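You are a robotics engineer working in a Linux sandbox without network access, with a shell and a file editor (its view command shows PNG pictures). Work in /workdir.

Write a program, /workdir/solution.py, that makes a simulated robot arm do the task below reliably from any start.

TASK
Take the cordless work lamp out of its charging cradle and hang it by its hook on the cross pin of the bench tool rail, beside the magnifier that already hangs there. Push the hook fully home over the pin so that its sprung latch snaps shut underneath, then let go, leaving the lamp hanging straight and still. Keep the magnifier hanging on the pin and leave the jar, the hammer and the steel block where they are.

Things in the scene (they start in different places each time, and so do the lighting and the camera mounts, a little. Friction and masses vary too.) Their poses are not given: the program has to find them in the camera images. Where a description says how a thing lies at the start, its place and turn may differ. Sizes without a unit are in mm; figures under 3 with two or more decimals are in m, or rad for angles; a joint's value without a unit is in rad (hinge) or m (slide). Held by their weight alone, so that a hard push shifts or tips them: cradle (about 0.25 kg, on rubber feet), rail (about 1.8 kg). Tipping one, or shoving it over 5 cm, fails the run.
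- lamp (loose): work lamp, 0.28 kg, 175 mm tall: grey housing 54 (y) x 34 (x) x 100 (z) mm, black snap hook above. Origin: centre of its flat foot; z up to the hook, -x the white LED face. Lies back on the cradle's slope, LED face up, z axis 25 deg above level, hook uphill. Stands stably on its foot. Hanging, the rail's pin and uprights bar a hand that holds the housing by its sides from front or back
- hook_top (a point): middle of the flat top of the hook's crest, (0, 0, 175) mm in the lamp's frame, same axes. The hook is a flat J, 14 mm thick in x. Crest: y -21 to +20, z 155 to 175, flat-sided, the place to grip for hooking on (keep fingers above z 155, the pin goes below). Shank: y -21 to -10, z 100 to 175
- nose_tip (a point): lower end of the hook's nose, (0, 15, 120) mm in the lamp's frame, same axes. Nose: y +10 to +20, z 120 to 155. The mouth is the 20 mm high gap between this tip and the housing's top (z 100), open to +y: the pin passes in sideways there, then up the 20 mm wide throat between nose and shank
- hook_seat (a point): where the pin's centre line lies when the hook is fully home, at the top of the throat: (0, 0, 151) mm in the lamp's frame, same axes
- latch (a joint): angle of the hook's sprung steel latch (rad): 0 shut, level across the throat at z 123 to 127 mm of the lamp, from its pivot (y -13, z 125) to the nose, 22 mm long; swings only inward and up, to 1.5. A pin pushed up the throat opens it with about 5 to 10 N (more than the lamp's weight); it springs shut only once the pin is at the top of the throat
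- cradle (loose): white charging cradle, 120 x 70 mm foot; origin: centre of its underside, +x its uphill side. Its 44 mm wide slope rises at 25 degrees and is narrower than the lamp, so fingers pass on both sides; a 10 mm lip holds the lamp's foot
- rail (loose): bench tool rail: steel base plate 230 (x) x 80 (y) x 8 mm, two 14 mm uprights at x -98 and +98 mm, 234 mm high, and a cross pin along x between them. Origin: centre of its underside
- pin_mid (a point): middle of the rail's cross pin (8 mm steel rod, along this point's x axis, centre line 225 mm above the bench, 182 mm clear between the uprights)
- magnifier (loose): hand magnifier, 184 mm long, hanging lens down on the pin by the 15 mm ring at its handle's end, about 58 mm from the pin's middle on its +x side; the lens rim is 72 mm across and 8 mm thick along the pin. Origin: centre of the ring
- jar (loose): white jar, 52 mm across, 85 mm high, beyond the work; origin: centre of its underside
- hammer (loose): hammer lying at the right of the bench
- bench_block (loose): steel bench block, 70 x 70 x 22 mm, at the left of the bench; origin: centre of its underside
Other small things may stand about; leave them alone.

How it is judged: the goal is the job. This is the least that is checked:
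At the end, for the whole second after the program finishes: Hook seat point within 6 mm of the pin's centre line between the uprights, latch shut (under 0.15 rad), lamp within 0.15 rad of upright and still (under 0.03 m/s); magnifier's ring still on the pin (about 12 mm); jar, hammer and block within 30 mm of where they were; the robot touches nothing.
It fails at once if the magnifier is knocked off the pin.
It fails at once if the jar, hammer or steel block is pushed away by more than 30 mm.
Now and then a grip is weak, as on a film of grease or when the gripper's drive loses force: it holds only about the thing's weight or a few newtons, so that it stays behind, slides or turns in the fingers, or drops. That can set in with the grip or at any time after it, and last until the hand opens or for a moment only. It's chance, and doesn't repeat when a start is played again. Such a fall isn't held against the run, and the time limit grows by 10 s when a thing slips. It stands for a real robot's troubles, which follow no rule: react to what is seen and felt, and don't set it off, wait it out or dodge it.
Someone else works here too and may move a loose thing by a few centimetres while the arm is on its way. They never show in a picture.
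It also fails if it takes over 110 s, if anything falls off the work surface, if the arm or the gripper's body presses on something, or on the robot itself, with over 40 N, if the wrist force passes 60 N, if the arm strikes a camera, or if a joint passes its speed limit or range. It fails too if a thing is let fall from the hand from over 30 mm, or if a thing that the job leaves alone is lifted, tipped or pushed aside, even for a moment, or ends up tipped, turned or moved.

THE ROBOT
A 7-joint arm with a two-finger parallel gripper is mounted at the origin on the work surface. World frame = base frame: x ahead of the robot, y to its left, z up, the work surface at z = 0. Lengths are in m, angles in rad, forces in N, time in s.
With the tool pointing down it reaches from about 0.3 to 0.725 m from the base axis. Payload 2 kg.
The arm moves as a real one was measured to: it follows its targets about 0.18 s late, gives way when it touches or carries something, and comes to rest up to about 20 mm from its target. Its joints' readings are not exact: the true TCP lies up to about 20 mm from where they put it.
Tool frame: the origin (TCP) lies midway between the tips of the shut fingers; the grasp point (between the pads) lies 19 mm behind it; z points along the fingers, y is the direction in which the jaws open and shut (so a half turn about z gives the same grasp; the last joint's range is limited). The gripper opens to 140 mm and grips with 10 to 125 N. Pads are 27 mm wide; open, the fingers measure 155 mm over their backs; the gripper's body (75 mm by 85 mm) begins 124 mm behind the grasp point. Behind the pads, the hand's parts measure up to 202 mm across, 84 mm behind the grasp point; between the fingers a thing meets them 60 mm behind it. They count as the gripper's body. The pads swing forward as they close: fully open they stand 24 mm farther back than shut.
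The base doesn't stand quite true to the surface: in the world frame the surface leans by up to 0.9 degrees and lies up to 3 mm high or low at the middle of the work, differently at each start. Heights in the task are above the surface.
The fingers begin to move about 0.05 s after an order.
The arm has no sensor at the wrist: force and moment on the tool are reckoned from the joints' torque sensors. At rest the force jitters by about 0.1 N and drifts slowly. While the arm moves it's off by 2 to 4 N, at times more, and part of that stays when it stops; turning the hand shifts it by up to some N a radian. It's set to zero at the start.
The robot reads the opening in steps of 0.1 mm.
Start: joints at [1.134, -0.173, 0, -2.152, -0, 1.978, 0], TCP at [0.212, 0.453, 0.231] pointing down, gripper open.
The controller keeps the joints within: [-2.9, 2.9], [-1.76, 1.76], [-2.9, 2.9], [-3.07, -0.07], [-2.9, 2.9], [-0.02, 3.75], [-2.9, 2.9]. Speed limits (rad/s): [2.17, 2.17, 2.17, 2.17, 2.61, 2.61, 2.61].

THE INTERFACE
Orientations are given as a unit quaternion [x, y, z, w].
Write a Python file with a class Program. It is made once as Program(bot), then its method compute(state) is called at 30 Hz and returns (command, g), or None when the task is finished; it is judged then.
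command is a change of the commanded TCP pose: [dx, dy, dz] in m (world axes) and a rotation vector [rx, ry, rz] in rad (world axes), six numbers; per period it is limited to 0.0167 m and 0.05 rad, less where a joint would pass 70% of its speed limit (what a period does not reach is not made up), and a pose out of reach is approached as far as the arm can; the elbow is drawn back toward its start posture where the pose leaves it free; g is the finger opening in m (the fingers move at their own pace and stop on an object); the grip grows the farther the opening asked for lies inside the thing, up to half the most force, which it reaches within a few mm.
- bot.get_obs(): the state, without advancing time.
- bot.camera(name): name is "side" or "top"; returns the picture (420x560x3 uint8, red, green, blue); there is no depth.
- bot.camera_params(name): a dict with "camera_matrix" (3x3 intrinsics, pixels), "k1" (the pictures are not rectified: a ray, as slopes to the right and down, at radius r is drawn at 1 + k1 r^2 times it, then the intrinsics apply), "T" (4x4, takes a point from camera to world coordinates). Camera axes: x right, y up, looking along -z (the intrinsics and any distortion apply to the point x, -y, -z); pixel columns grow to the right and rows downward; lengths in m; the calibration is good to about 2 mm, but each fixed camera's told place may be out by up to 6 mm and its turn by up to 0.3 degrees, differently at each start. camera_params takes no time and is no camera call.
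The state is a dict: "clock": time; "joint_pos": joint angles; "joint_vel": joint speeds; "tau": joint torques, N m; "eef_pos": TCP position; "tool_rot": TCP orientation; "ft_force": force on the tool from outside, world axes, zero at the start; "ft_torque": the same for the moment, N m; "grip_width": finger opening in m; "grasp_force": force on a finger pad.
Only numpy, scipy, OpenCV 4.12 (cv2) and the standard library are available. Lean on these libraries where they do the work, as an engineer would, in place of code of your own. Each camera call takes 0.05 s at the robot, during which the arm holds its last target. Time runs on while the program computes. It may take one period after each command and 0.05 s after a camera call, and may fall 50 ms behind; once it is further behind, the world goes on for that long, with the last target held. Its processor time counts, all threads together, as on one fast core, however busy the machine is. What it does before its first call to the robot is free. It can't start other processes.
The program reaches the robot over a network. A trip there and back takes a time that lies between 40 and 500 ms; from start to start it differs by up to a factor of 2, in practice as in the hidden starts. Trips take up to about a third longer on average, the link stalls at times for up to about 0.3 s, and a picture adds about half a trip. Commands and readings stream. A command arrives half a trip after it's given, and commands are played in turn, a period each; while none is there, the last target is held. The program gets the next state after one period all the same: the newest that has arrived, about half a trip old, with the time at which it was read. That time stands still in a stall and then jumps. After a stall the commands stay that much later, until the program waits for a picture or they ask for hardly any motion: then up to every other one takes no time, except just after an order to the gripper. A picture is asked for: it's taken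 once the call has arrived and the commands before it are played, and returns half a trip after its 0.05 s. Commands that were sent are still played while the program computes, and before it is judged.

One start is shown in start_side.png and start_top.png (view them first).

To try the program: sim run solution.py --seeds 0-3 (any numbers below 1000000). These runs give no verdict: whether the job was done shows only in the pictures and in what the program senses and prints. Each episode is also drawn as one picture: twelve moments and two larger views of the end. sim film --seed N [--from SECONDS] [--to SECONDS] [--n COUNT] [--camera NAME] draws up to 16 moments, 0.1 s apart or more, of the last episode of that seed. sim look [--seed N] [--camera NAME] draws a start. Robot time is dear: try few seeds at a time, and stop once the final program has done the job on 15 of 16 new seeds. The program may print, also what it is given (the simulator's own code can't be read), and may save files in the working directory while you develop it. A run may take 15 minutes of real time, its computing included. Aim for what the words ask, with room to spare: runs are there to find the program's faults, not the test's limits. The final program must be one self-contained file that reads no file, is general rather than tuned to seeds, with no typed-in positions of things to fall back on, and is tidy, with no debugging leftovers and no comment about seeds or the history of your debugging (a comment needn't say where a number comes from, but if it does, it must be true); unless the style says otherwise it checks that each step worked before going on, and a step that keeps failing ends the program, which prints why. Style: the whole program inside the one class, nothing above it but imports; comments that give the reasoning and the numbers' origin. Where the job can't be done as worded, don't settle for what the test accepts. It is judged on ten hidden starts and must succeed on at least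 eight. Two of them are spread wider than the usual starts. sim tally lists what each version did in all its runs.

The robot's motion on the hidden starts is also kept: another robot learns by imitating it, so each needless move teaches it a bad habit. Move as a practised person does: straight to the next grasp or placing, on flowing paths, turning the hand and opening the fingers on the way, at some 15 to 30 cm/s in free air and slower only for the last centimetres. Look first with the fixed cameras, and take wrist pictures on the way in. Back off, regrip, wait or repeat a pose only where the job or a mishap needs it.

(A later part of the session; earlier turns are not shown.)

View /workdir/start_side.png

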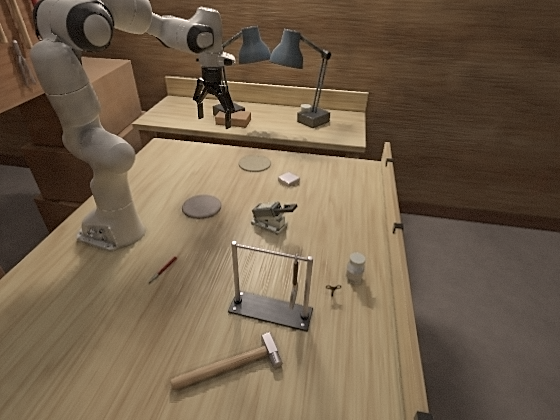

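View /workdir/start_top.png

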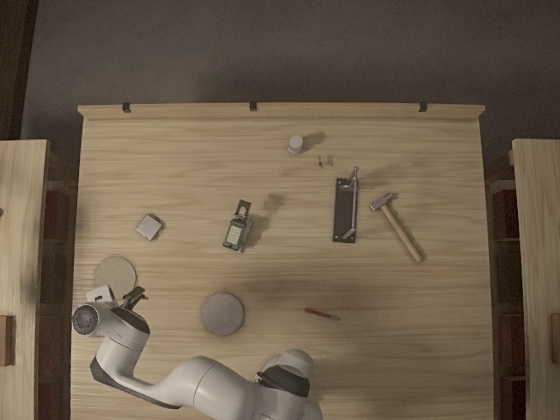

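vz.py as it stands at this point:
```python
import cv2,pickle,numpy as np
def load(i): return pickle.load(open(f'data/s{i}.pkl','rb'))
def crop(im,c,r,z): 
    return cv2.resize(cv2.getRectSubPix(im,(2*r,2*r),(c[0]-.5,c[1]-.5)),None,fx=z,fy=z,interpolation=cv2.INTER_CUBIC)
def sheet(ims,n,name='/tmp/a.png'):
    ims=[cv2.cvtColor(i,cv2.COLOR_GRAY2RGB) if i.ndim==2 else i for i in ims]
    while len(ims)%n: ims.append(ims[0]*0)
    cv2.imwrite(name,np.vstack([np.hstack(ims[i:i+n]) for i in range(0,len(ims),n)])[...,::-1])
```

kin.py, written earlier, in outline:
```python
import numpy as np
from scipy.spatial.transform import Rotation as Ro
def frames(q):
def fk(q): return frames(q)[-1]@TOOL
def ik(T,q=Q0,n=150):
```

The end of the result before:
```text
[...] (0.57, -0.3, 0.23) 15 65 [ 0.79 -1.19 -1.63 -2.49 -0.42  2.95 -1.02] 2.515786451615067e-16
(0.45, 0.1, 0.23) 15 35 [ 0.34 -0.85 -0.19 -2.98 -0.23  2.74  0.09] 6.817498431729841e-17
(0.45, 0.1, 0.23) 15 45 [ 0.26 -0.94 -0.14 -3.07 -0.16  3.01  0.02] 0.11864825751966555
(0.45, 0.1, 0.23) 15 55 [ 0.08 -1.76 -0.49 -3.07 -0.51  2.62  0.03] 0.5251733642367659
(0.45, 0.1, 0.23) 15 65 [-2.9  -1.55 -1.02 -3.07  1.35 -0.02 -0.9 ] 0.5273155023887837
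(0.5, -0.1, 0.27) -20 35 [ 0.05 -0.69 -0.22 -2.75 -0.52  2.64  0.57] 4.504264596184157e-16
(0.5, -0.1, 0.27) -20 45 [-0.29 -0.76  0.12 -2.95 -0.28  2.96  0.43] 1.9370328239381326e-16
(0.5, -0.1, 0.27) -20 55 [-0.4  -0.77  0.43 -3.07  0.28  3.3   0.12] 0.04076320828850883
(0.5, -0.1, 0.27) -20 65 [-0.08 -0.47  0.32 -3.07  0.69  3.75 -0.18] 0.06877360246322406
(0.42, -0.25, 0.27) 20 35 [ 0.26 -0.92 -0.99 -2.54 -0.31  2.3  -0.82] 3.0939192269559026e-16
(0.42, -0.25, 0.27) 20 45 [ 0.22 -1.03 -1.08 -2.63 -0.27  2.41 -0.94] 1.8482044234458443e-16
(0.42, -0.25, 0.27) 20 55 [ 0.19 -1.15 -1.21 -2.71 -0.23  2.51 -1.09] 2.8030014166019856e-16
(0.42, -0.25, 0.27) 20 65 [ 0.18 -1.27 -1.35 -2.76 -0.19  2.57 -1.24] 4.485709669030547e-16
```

```bash
cd /workdir; cat > exp1.py <<'E'
import numpy as np, cv2, time, pickle, os
from scipy.spatial.transform import Rotation as Ro
def rot(yaw,tilt): return Ro.from_euler('ZY',[yaw,-tilt],degrees=True)*Ro.from_quat([1,0,0,0])
class Program:
    def __init__(s,bot):
        s.bot=bot; s.log=[]; s.pics=[]; s.st=bot.get_obs()
        s.p=s.st['eef_pos'].copy(); s.R=Ro.from_quat(s.st['tool_rot']); s.g=.14
        s.gen=s.run()
    def snap(s):
        s.pics.append(dict(side=s.bot.camera('side'),top=s.bot.camera('top'),obs=s.bot.get_obs(),side_p=s.bot.camera_params('side'),top_p=s.bot.camera_params('top')))
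    def move(s,p,R,v=.25,wait=25):
        dp=np.array(p)-s.p; dr=(R*s.R.inv()).as_rotvec()
        n=int(30*max(np.linalg.norm(dp)/v*1.5,np.linalg.norm(dr)/.9*1.5,.5))
        u=np.linspace(0,1,n+1);u=u*u*(3-2*u)
        for d in np.diff(u): yield np.r_[dp*d,dr*d]
        for i in range(wait): yield np.zeros(6)
    def run(s):
        s.snap()
        for p,y,t,g in (((.55,.1,.36),0,0,.09),((.45,-.42,.42),-90,0,.09),((.45,-.42,.42),-90,0,.041),((.45,-.42,.42),0,0,.041),((.58,-.25,.36),0,50,.041)):
            s.g=g
            yield from s.move(p,rot(y,t)); s.snap()
        for d in ((0,.045,0),(0,0,-.04),(0,-.005,0),(0,-.005,0),(0,0,.005),(0,0,.005)):
            yield from s.move(s.p+d,s.R,.06,20)
        s.snap()
        yield from s.move((.55,.25,.36),rot(0,55)); s.snap()
        pickle.dump((s.log,s.pics),open('data/exp1_%d.pkl'%len([f for f in os.listdir('data') if 'exp1' in f]),'wb'))
    def compute(s,st):
        s.st=st
        c=next(s.gen,None)
        if c is None: return None
        s.p=s.p+c[:3]; s.R=Ro.from_rotvec(c[3:])*s.R
        s.log.append((st,s.p,s.R.as_quat()))
        return c,s.g
E
sim run exp1.py --seeds 0-1; cat >> vz.py <<'E'
def plot(t,Y,name='/tmp/p.png',W=1800,H=260):
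    rows=[]
    for lab,y in Y:
        y=np.asarray(y,float).reshape(len(t),-1); im=np.full((H,W,3),255,np.uint8); lo,hi=y.min(),y.max()+1e-9
        X=lambda a:60+(a-t[0])/(t[-1]-t[0])*(W-70); Yy=lambda a:H-15-(a-lo)/(hi-lo)*(H-30)
        for v in np.linspace(lo,hi,5): cv2.line(im,(60,int(Yy(v))),(W,int(Yy(v))),(225,)*3); cv2.putText(im,'%.3g'%v,(0,int(Yy(v))),0,.45,(0,0,0))
        cv2.line(im,(60,int(Yy(0))),(W,int(Yy(0))),(120,)*3)
        for v in range(int(t[0])+1,int(t[-1])+1): cv2.line(im,(int(X(v)),0),(int(X(v)),H),(225,)*3); cv2.putText(im,str(v),(int(X(v)),H-2),0,.4,(0,0,0))
        for k in range(y.shape[1]): cv2.polylines(im,[np.c_[X(t),Yy(y[:,k])].astype(np.int32)],False,[(0,0,255),(0,160,0),(255,0,0),(0,0,0),(200,0,200),(0,180,200),(200,180,0)][k],1,cv2.LINE_AA)
        cv2.putText(im,lab,(70,15),0,.55,(0,0,0)); rows.append(im)
    cv2.imwrite(name,np.vstack(rows))
E
python3 -c "
from vz import *
from scipy.spatial.transform import Rotation as Ro
Y=[]
for k in (0,1):
  L,P=pickle.load(open(f'data/exp1_{k}.pkl','rb'))
  t=np.arange(len(L))/30; e=np.array([l[0]['eef_pos']-l[1] for l in L])
  r=(Ro.from_quat([l[0]['tool_rot'] for l in L])*Ro.from_quat([l[2] for l in L]).inv()).as_rotvec()
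  Y+=[('err',np.clip(e*1e3,-20,20)),('rot',np.clip(r*57,-4,4)),('F',[l[0]['ft_force'] for l in L])]
  print([round(p['obs']['clock'],2) for p in P])
plot(t,Y)
sheet([p[c] for p in P[:6] for c in ('side','top')],4)
"
```

View /tmp/p.png

View /tmp/a.png

```text
seed 0: ran (33.74 s)
  peaks (forces smoothed over 0.04 s; joint_speed as a share of its limit): {'wrist_N': 1.75, 'joint_speed': 0.66}
seed 1: ran (36.04 s)
  peaks (forces smoothed over 0.04 s; joint_speed as a share of its limit): {'wrist_N': 2.29, 'joint_speed': 0.69}
seed 0 drawn, picture: /workdir/pics/film_18_0.png
seed 1 drawn, picture: /workdir/pics/film_18_1.png
2 run
[0.57, 5.11, 9.79, 11.81, 15.92, 18.93, 27.88, 32.35]
[0.85, 5.73, 10.74, 13.09, 17.54, 20.83, 29.93, 34.59]
```

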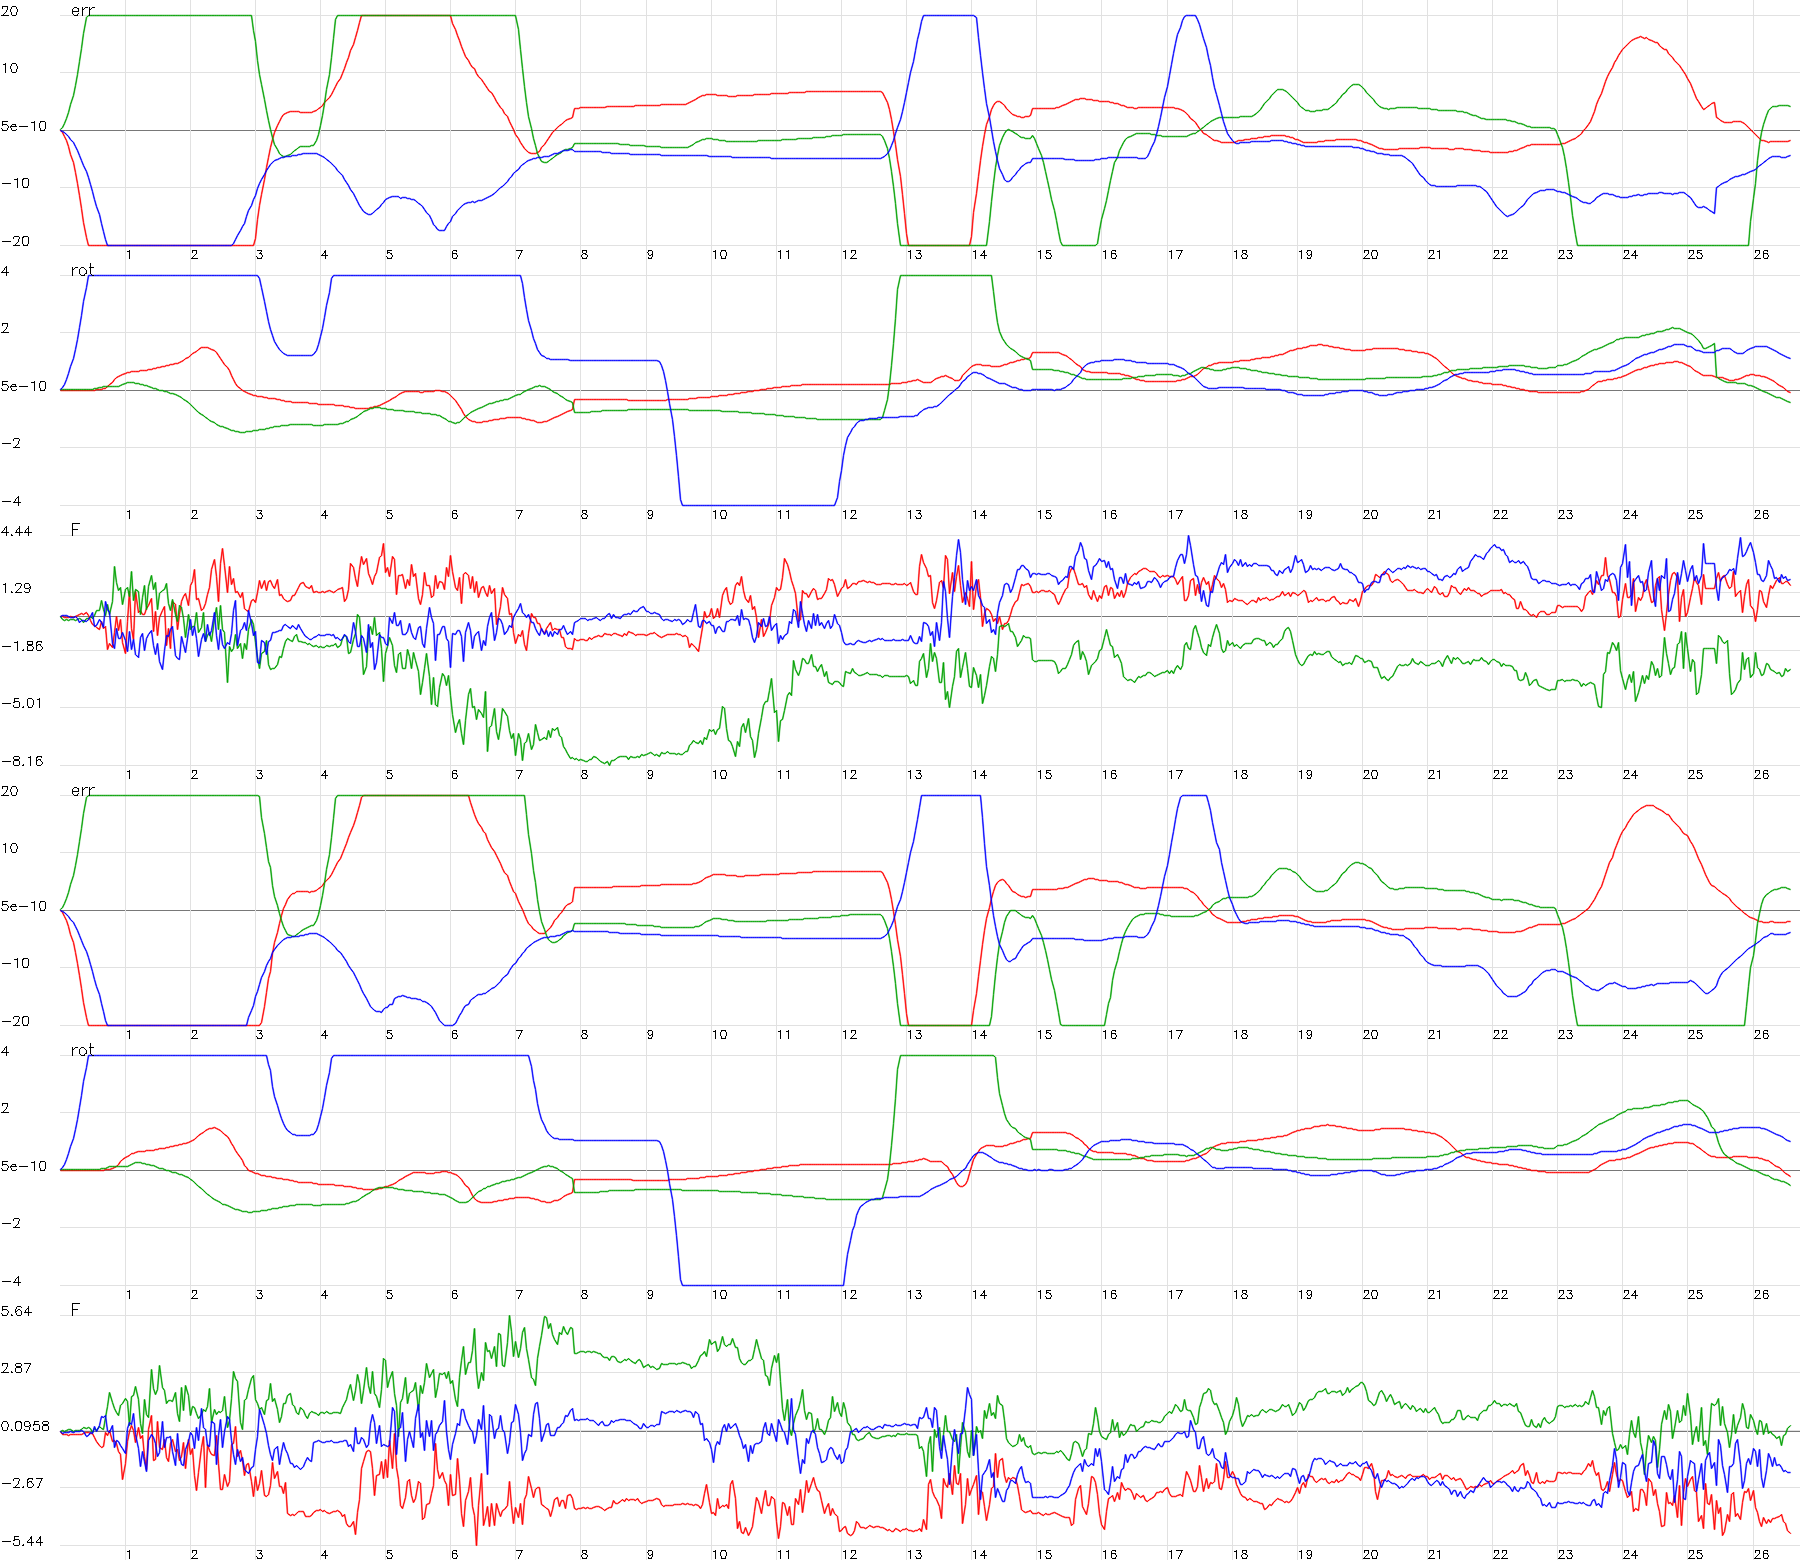

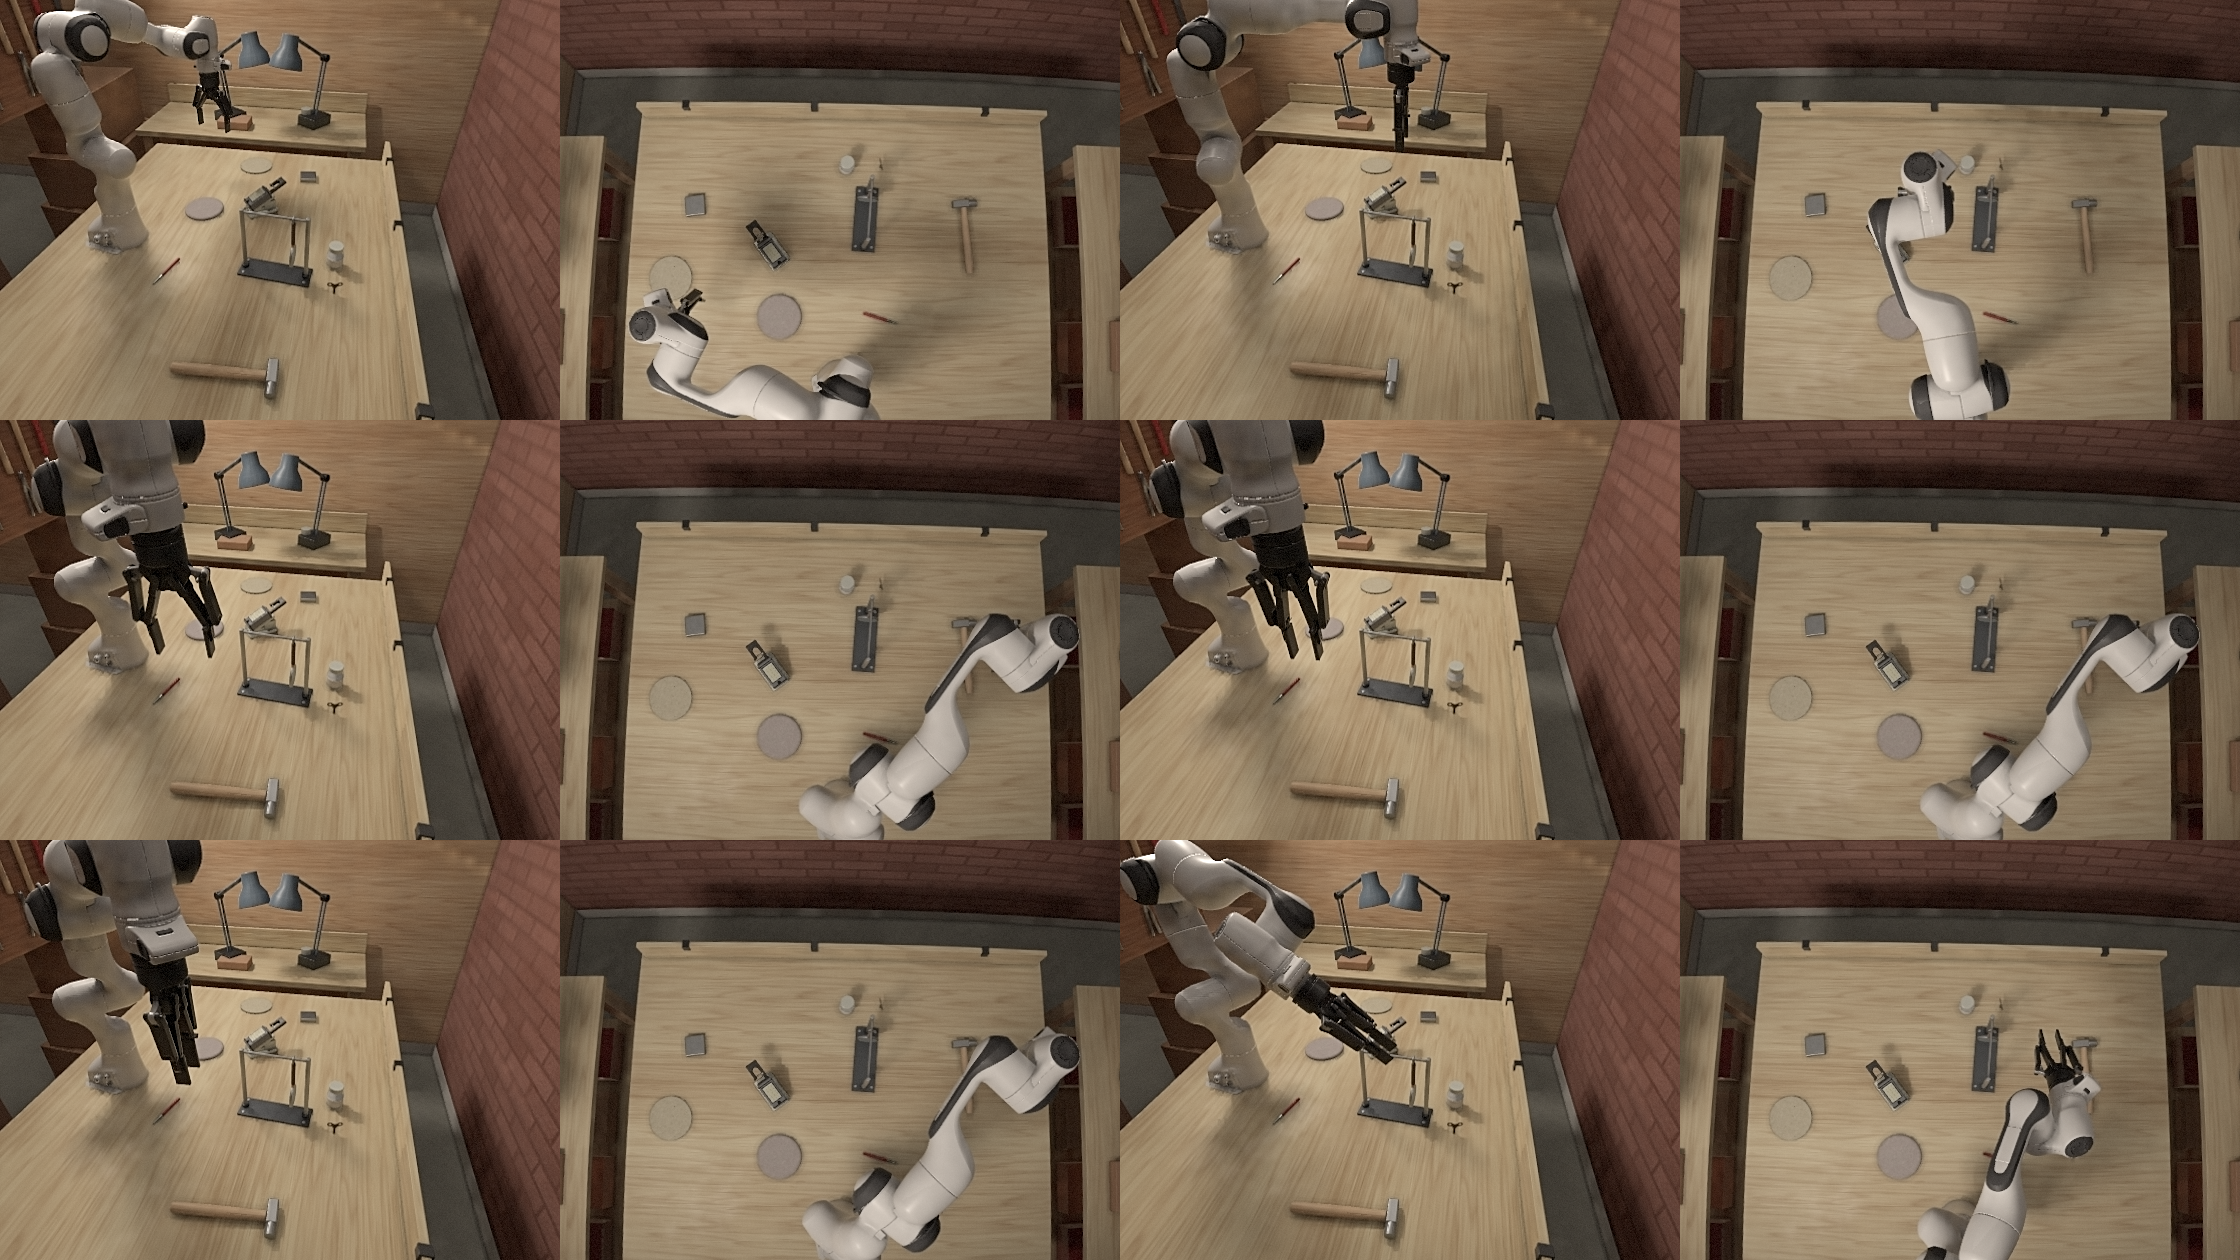

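```bash
cd /workdir; cat > ident.py <<'E'
from vz import *
from kin import *
np.set_printoptions(precision=3,suppress=True,linewidth=150)
L,P=pickle.load(open('data/exp1_0.pkl','rb'))
q=np.array([l[0]['joint_pos'] for l in L]); t=np.arange(len(L))/30
print(np.diff([l[0]['clock'] for l in L])[:130])
def jac(q):
    F=frames(q);E=F[-1]@TOOL
    return E,np.array([np.r_[np.cross(f[:3,2],E[:3,3]-f[:3,3]),f[:3,2]] for f in F]).T
def sim(k):
    c=q[0].copy();out=[]
    for l in L:
        for it in range(3):
            E,J=jac(c);e=np.r_[l[1]-E[:3,3],(Ro.from_quat(l[2])*Ro.from_matrix(E[:3,:3]).inv()).as_rotvec()]
            Jp=np.linalg.pinv(J);c=c+Jp@e+(it==0)*k*(np.eye(7)-Jp@J)@(Q0-c)
        out.append(c)
    return np.array(out)
for k in (.005,.01,.015,.02,.033,.05,.1):
    c=sim(k);print(k,np.abs(c[:-10]-q[10:]).mean(0))
E
python3 ident.py
```

```text
[0.608 0.033 0.033 0.033 0.033 0.025 0.042 0.033 0.033 0.033 0.033 0.033 0.033 0.033 0.033 0.033 0.033 0.033 0.033 0.033 0.033 0.033 0.033 0.033
 0.033 0.033 0.033 0.033 0.033 0.025 0.042 0.033 0.033 0.033 0.033 0.033 0.033 0.025 0.042 0.025 0.042 0.033 0.033 0.033 0.033 0.033 0.033 0.025
 0.042 0.033 0.025 0.042 0.025 0.042 0.025 0.042 0.033 0.033 0.033 0.033 0.033 0.033 0.025 0.042 0.033 0.033 0.033 0.025 0.042 0.033 0.033 0.033
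 0.033 0.033 0.033 0.033 0.033 0.025 0.042 0.033 0.033 0.033 0.033 0.033 0.025 0.042 0.033 0.033 0.033 0.025 0.042 0.033 0.025 0.042 0.033 0.033
 0.033 0.033 0.033 0.033 0.033 0.033 0.033 0.033 0.033 0.025 0.042 0.033 0.033 0.033 0.033 0.025 0.033 0.042 0.033 0.033 0.708 0.033 0.033 0.025
 0.042 0.033 0.033 0.033 0.025 0.042 0.033 0.033 0.025 0.033]
0.005 [0.368 0.09  0.426 0.061 0.362 0.09  0.267]
0.01 [0.386 0.099 0.447 0.062 0.424 0.091 0.314]
0.015 [0.396 0.104 0.459 0.062 0.455 0.091 0.337]
0.02 [0.402 0.107 0.465 0.062 0.471 0.091 0.349]
0.033 [0.41  0.111 0.473 0.061 0.491 0.091 0.364]
0.05 [0.415 0.113 0.477 0.061 0.5   0.091 0.371]
0.1 [0.42  0.115 0.482 0.061 0.509 0.091 0.378]
```

```bash
cd /workdir; cat >> ident.py <<'E'
c0=sim(0);c=sim(.01)
plot(t,[('q',q),('c0',c0),('c',c),('q-c0',q[np.minimum(np.arange(len(q))+8,len(q)-1)]-c0)])
E
sed -i 's/^for k in (.005.*/for k in ():/; /np.diff/d' ident.py; python3 ident.py
```

View /tmp/p.png

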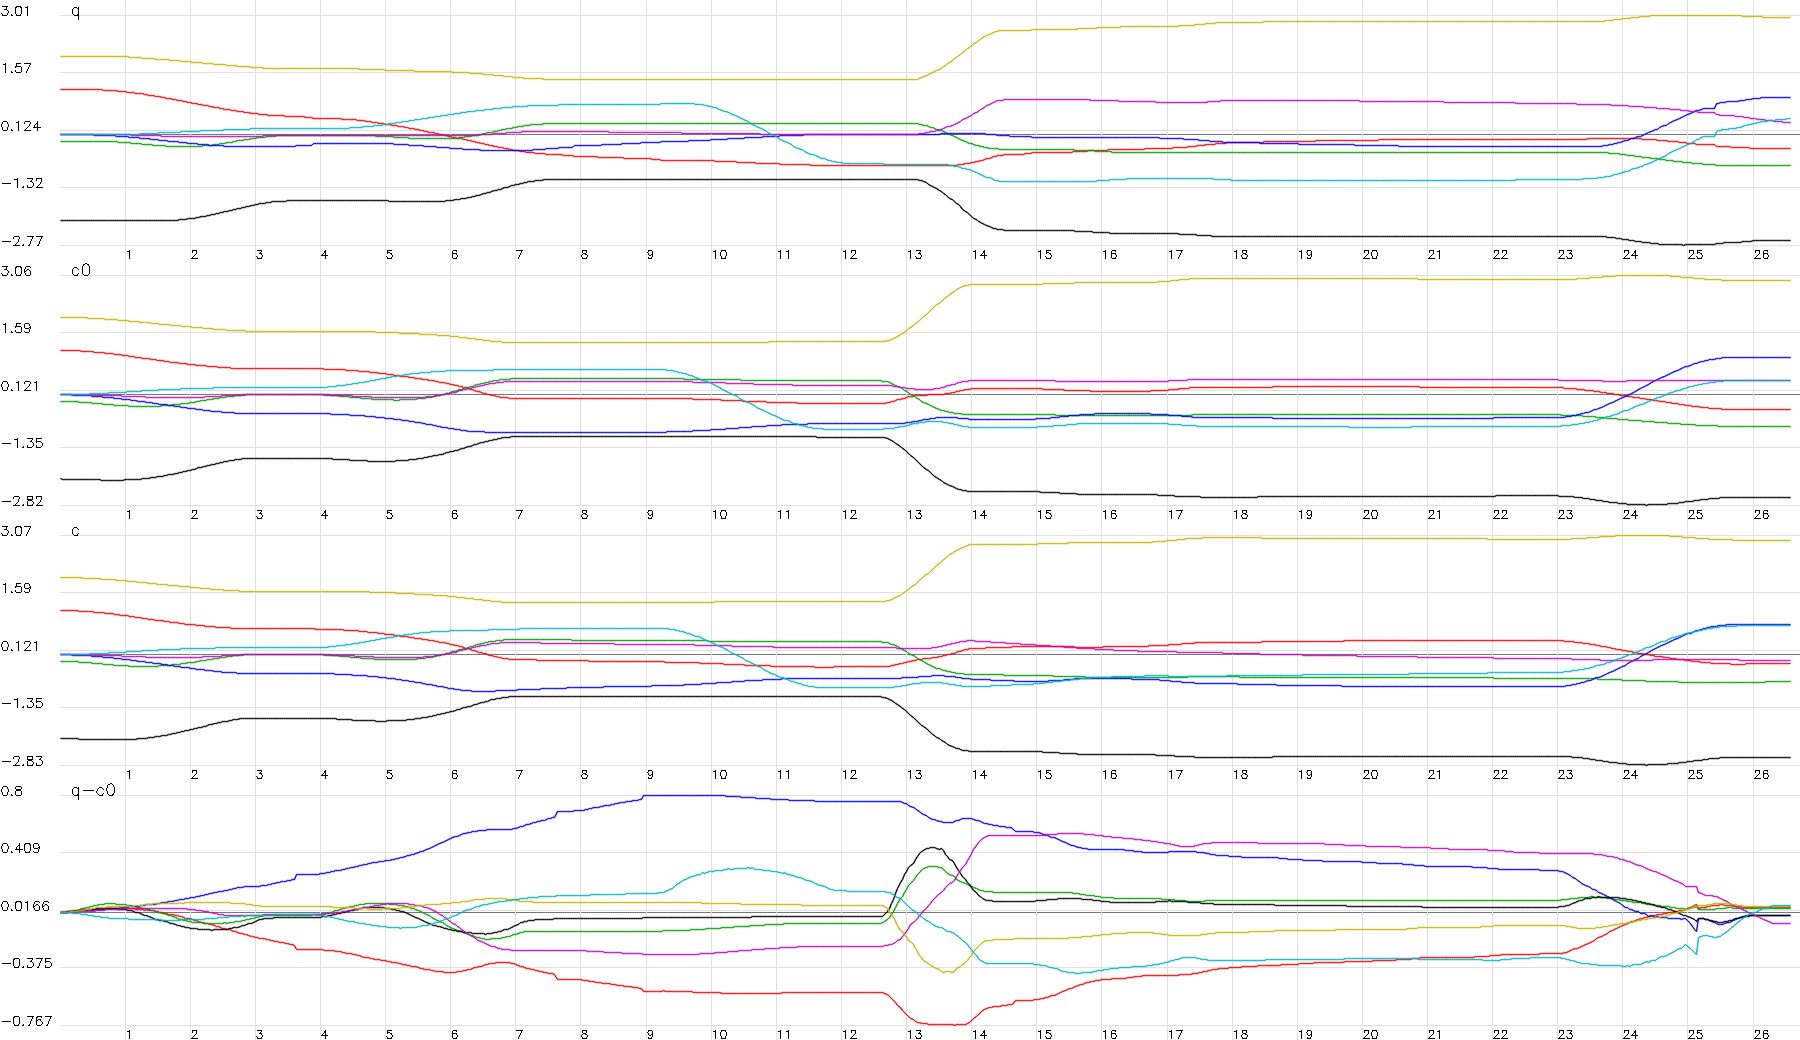

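```bash
cd /workdir; cat > ident2.py <<'E'
from vz import *
from kin import *
np.set_printoptions(precision=3,suppress=True,linewidth=150)
L,P=pickle.load(open('data/exp1_0.pkl','rb'))
q=np.array([l[0]['joint_pos'] for l in L]);v=np.array([l[0]['joint_vel'] for l in L]); t=np.arange(len(L))/30
def jac(q):
    F=frames(q);E=F[-1]@TOOL
    return E,np.array([np.r_[np.cross(f[:3,2],E[:3,3]-f[:3,3]),f[:3,2]] for f in F]).T
N=[];n0=np.r_[1,0,-1,0,0,0,0]
for x in q:
    n=np.linalg.svd(jac(x)[1])[2][-1];n0=n*np.sign(n@n0);N.append(n0)
N=np.array(N);s=(N*v).sum(1);A=N*(Q0-q)
plot(t,[('s',s),('A',A),('N',N),('sum',np.c_[A[:,1:].sum(1),A[:,1:6].sum(1),A[:,2]])])
E
python3 ident2.py
```

View /tmp/p.png

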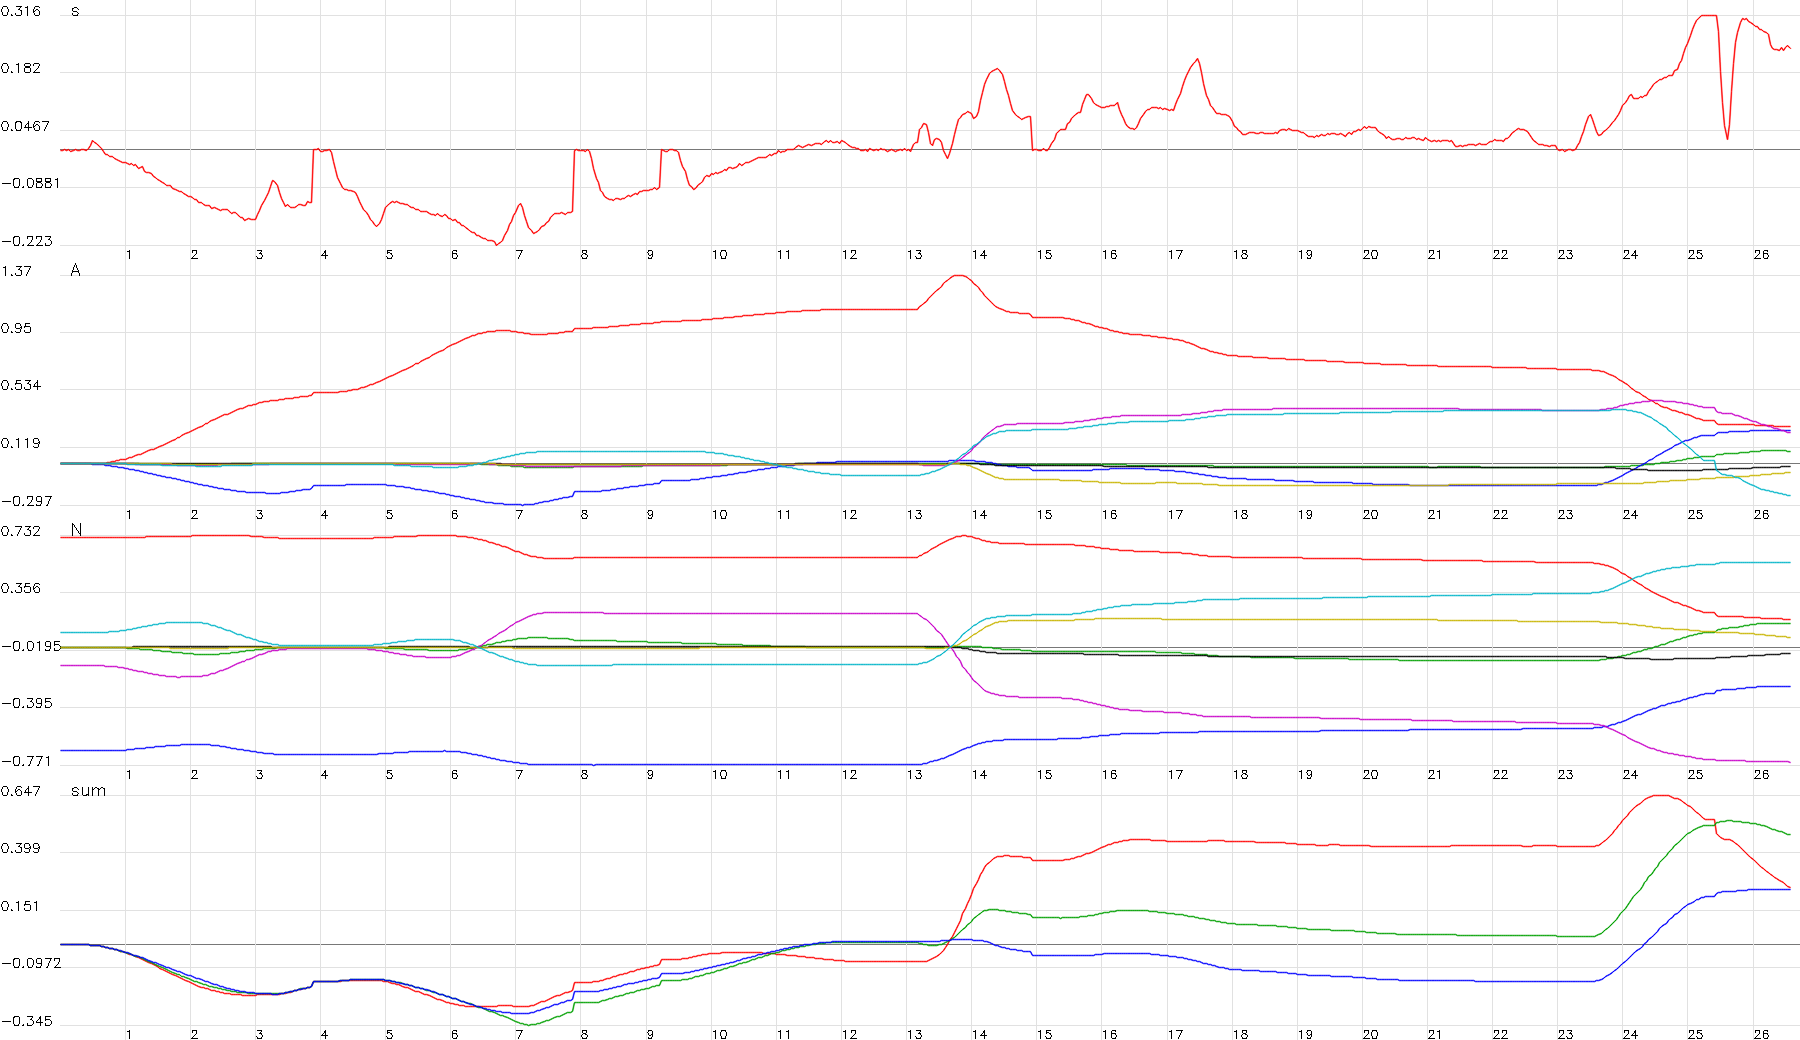

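```bash
cd /workdir; cat > ident.py <<'E'
from vz import *
from kin import *
np.set_printoptions(precision=4,suppress=True,linewidth=150)
L,P=pickle.load(open('data/exp1_0.pkl','rb'))
q=np.array([l[0]['joint_pos'] for l in L]);v=np.array([l[0]['joint_vel'] for l in L]); t=np.arange(len(L))/30
def jac(q):
    F=frames(q);E=F[-1]@TOOL
    return E,np.array([np.r_[np.cross(f[:3,2],E[:3,3]-f[:3,3]),f[:3,2]] for f in F]).T
W=np.r_[0,1,1,1,1,1,0]
def sim(k):
    c=Q0.copy();out=[]
    for l in L:
        for it in range(3):
            E,J=jac(c);e=np.r_[l[1]-E[:3,3],(Ro.from_quat(l[2])*Ro.from_matrix(E[:3,:3]).inv()).as_rotvec()]
            Jp=np.linalg.pinv(J);c=c+Jp@e+(it==0)*k*(np.eye(7)-Jp@J)@(W*(Q0-c))
        out.append(c)
    return np.array(out)
for k in (.016,.018,.02,.022):
    c=sim(k);print(k,np.abs(c[:-14]-q[14:]).mean(0))
c=sim(.02)
d=8
e=c[:-d]-q[d:];vv=v[d:]
plot(t[:-d],[('j%d e, v*.18, e-v*.18'%(j+1),np.clip(np.c_[e[:,j],vv[:,j]*.18,e[:,j]-vv[:,j]*.18],-.05,.05)) for j in range(7)],H=200)
E
python3 ident.py
```

View /tmp/p.png

```text
0.016 [0.0405 0.0186 0.0398 0.0243 0.0209 0.0225 0.0192]
0.018 [0.0263 0.0177 0.0252 0.024  0.0147 0.023  0.019 ]
0.02 [0.0164 0.017  0.0161 0.0238 0.0134 0.0243 0.0197]
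0.022 [0.0146 0.0167 0.013  0.0237 0.0178 0.0256 0.0209]
```

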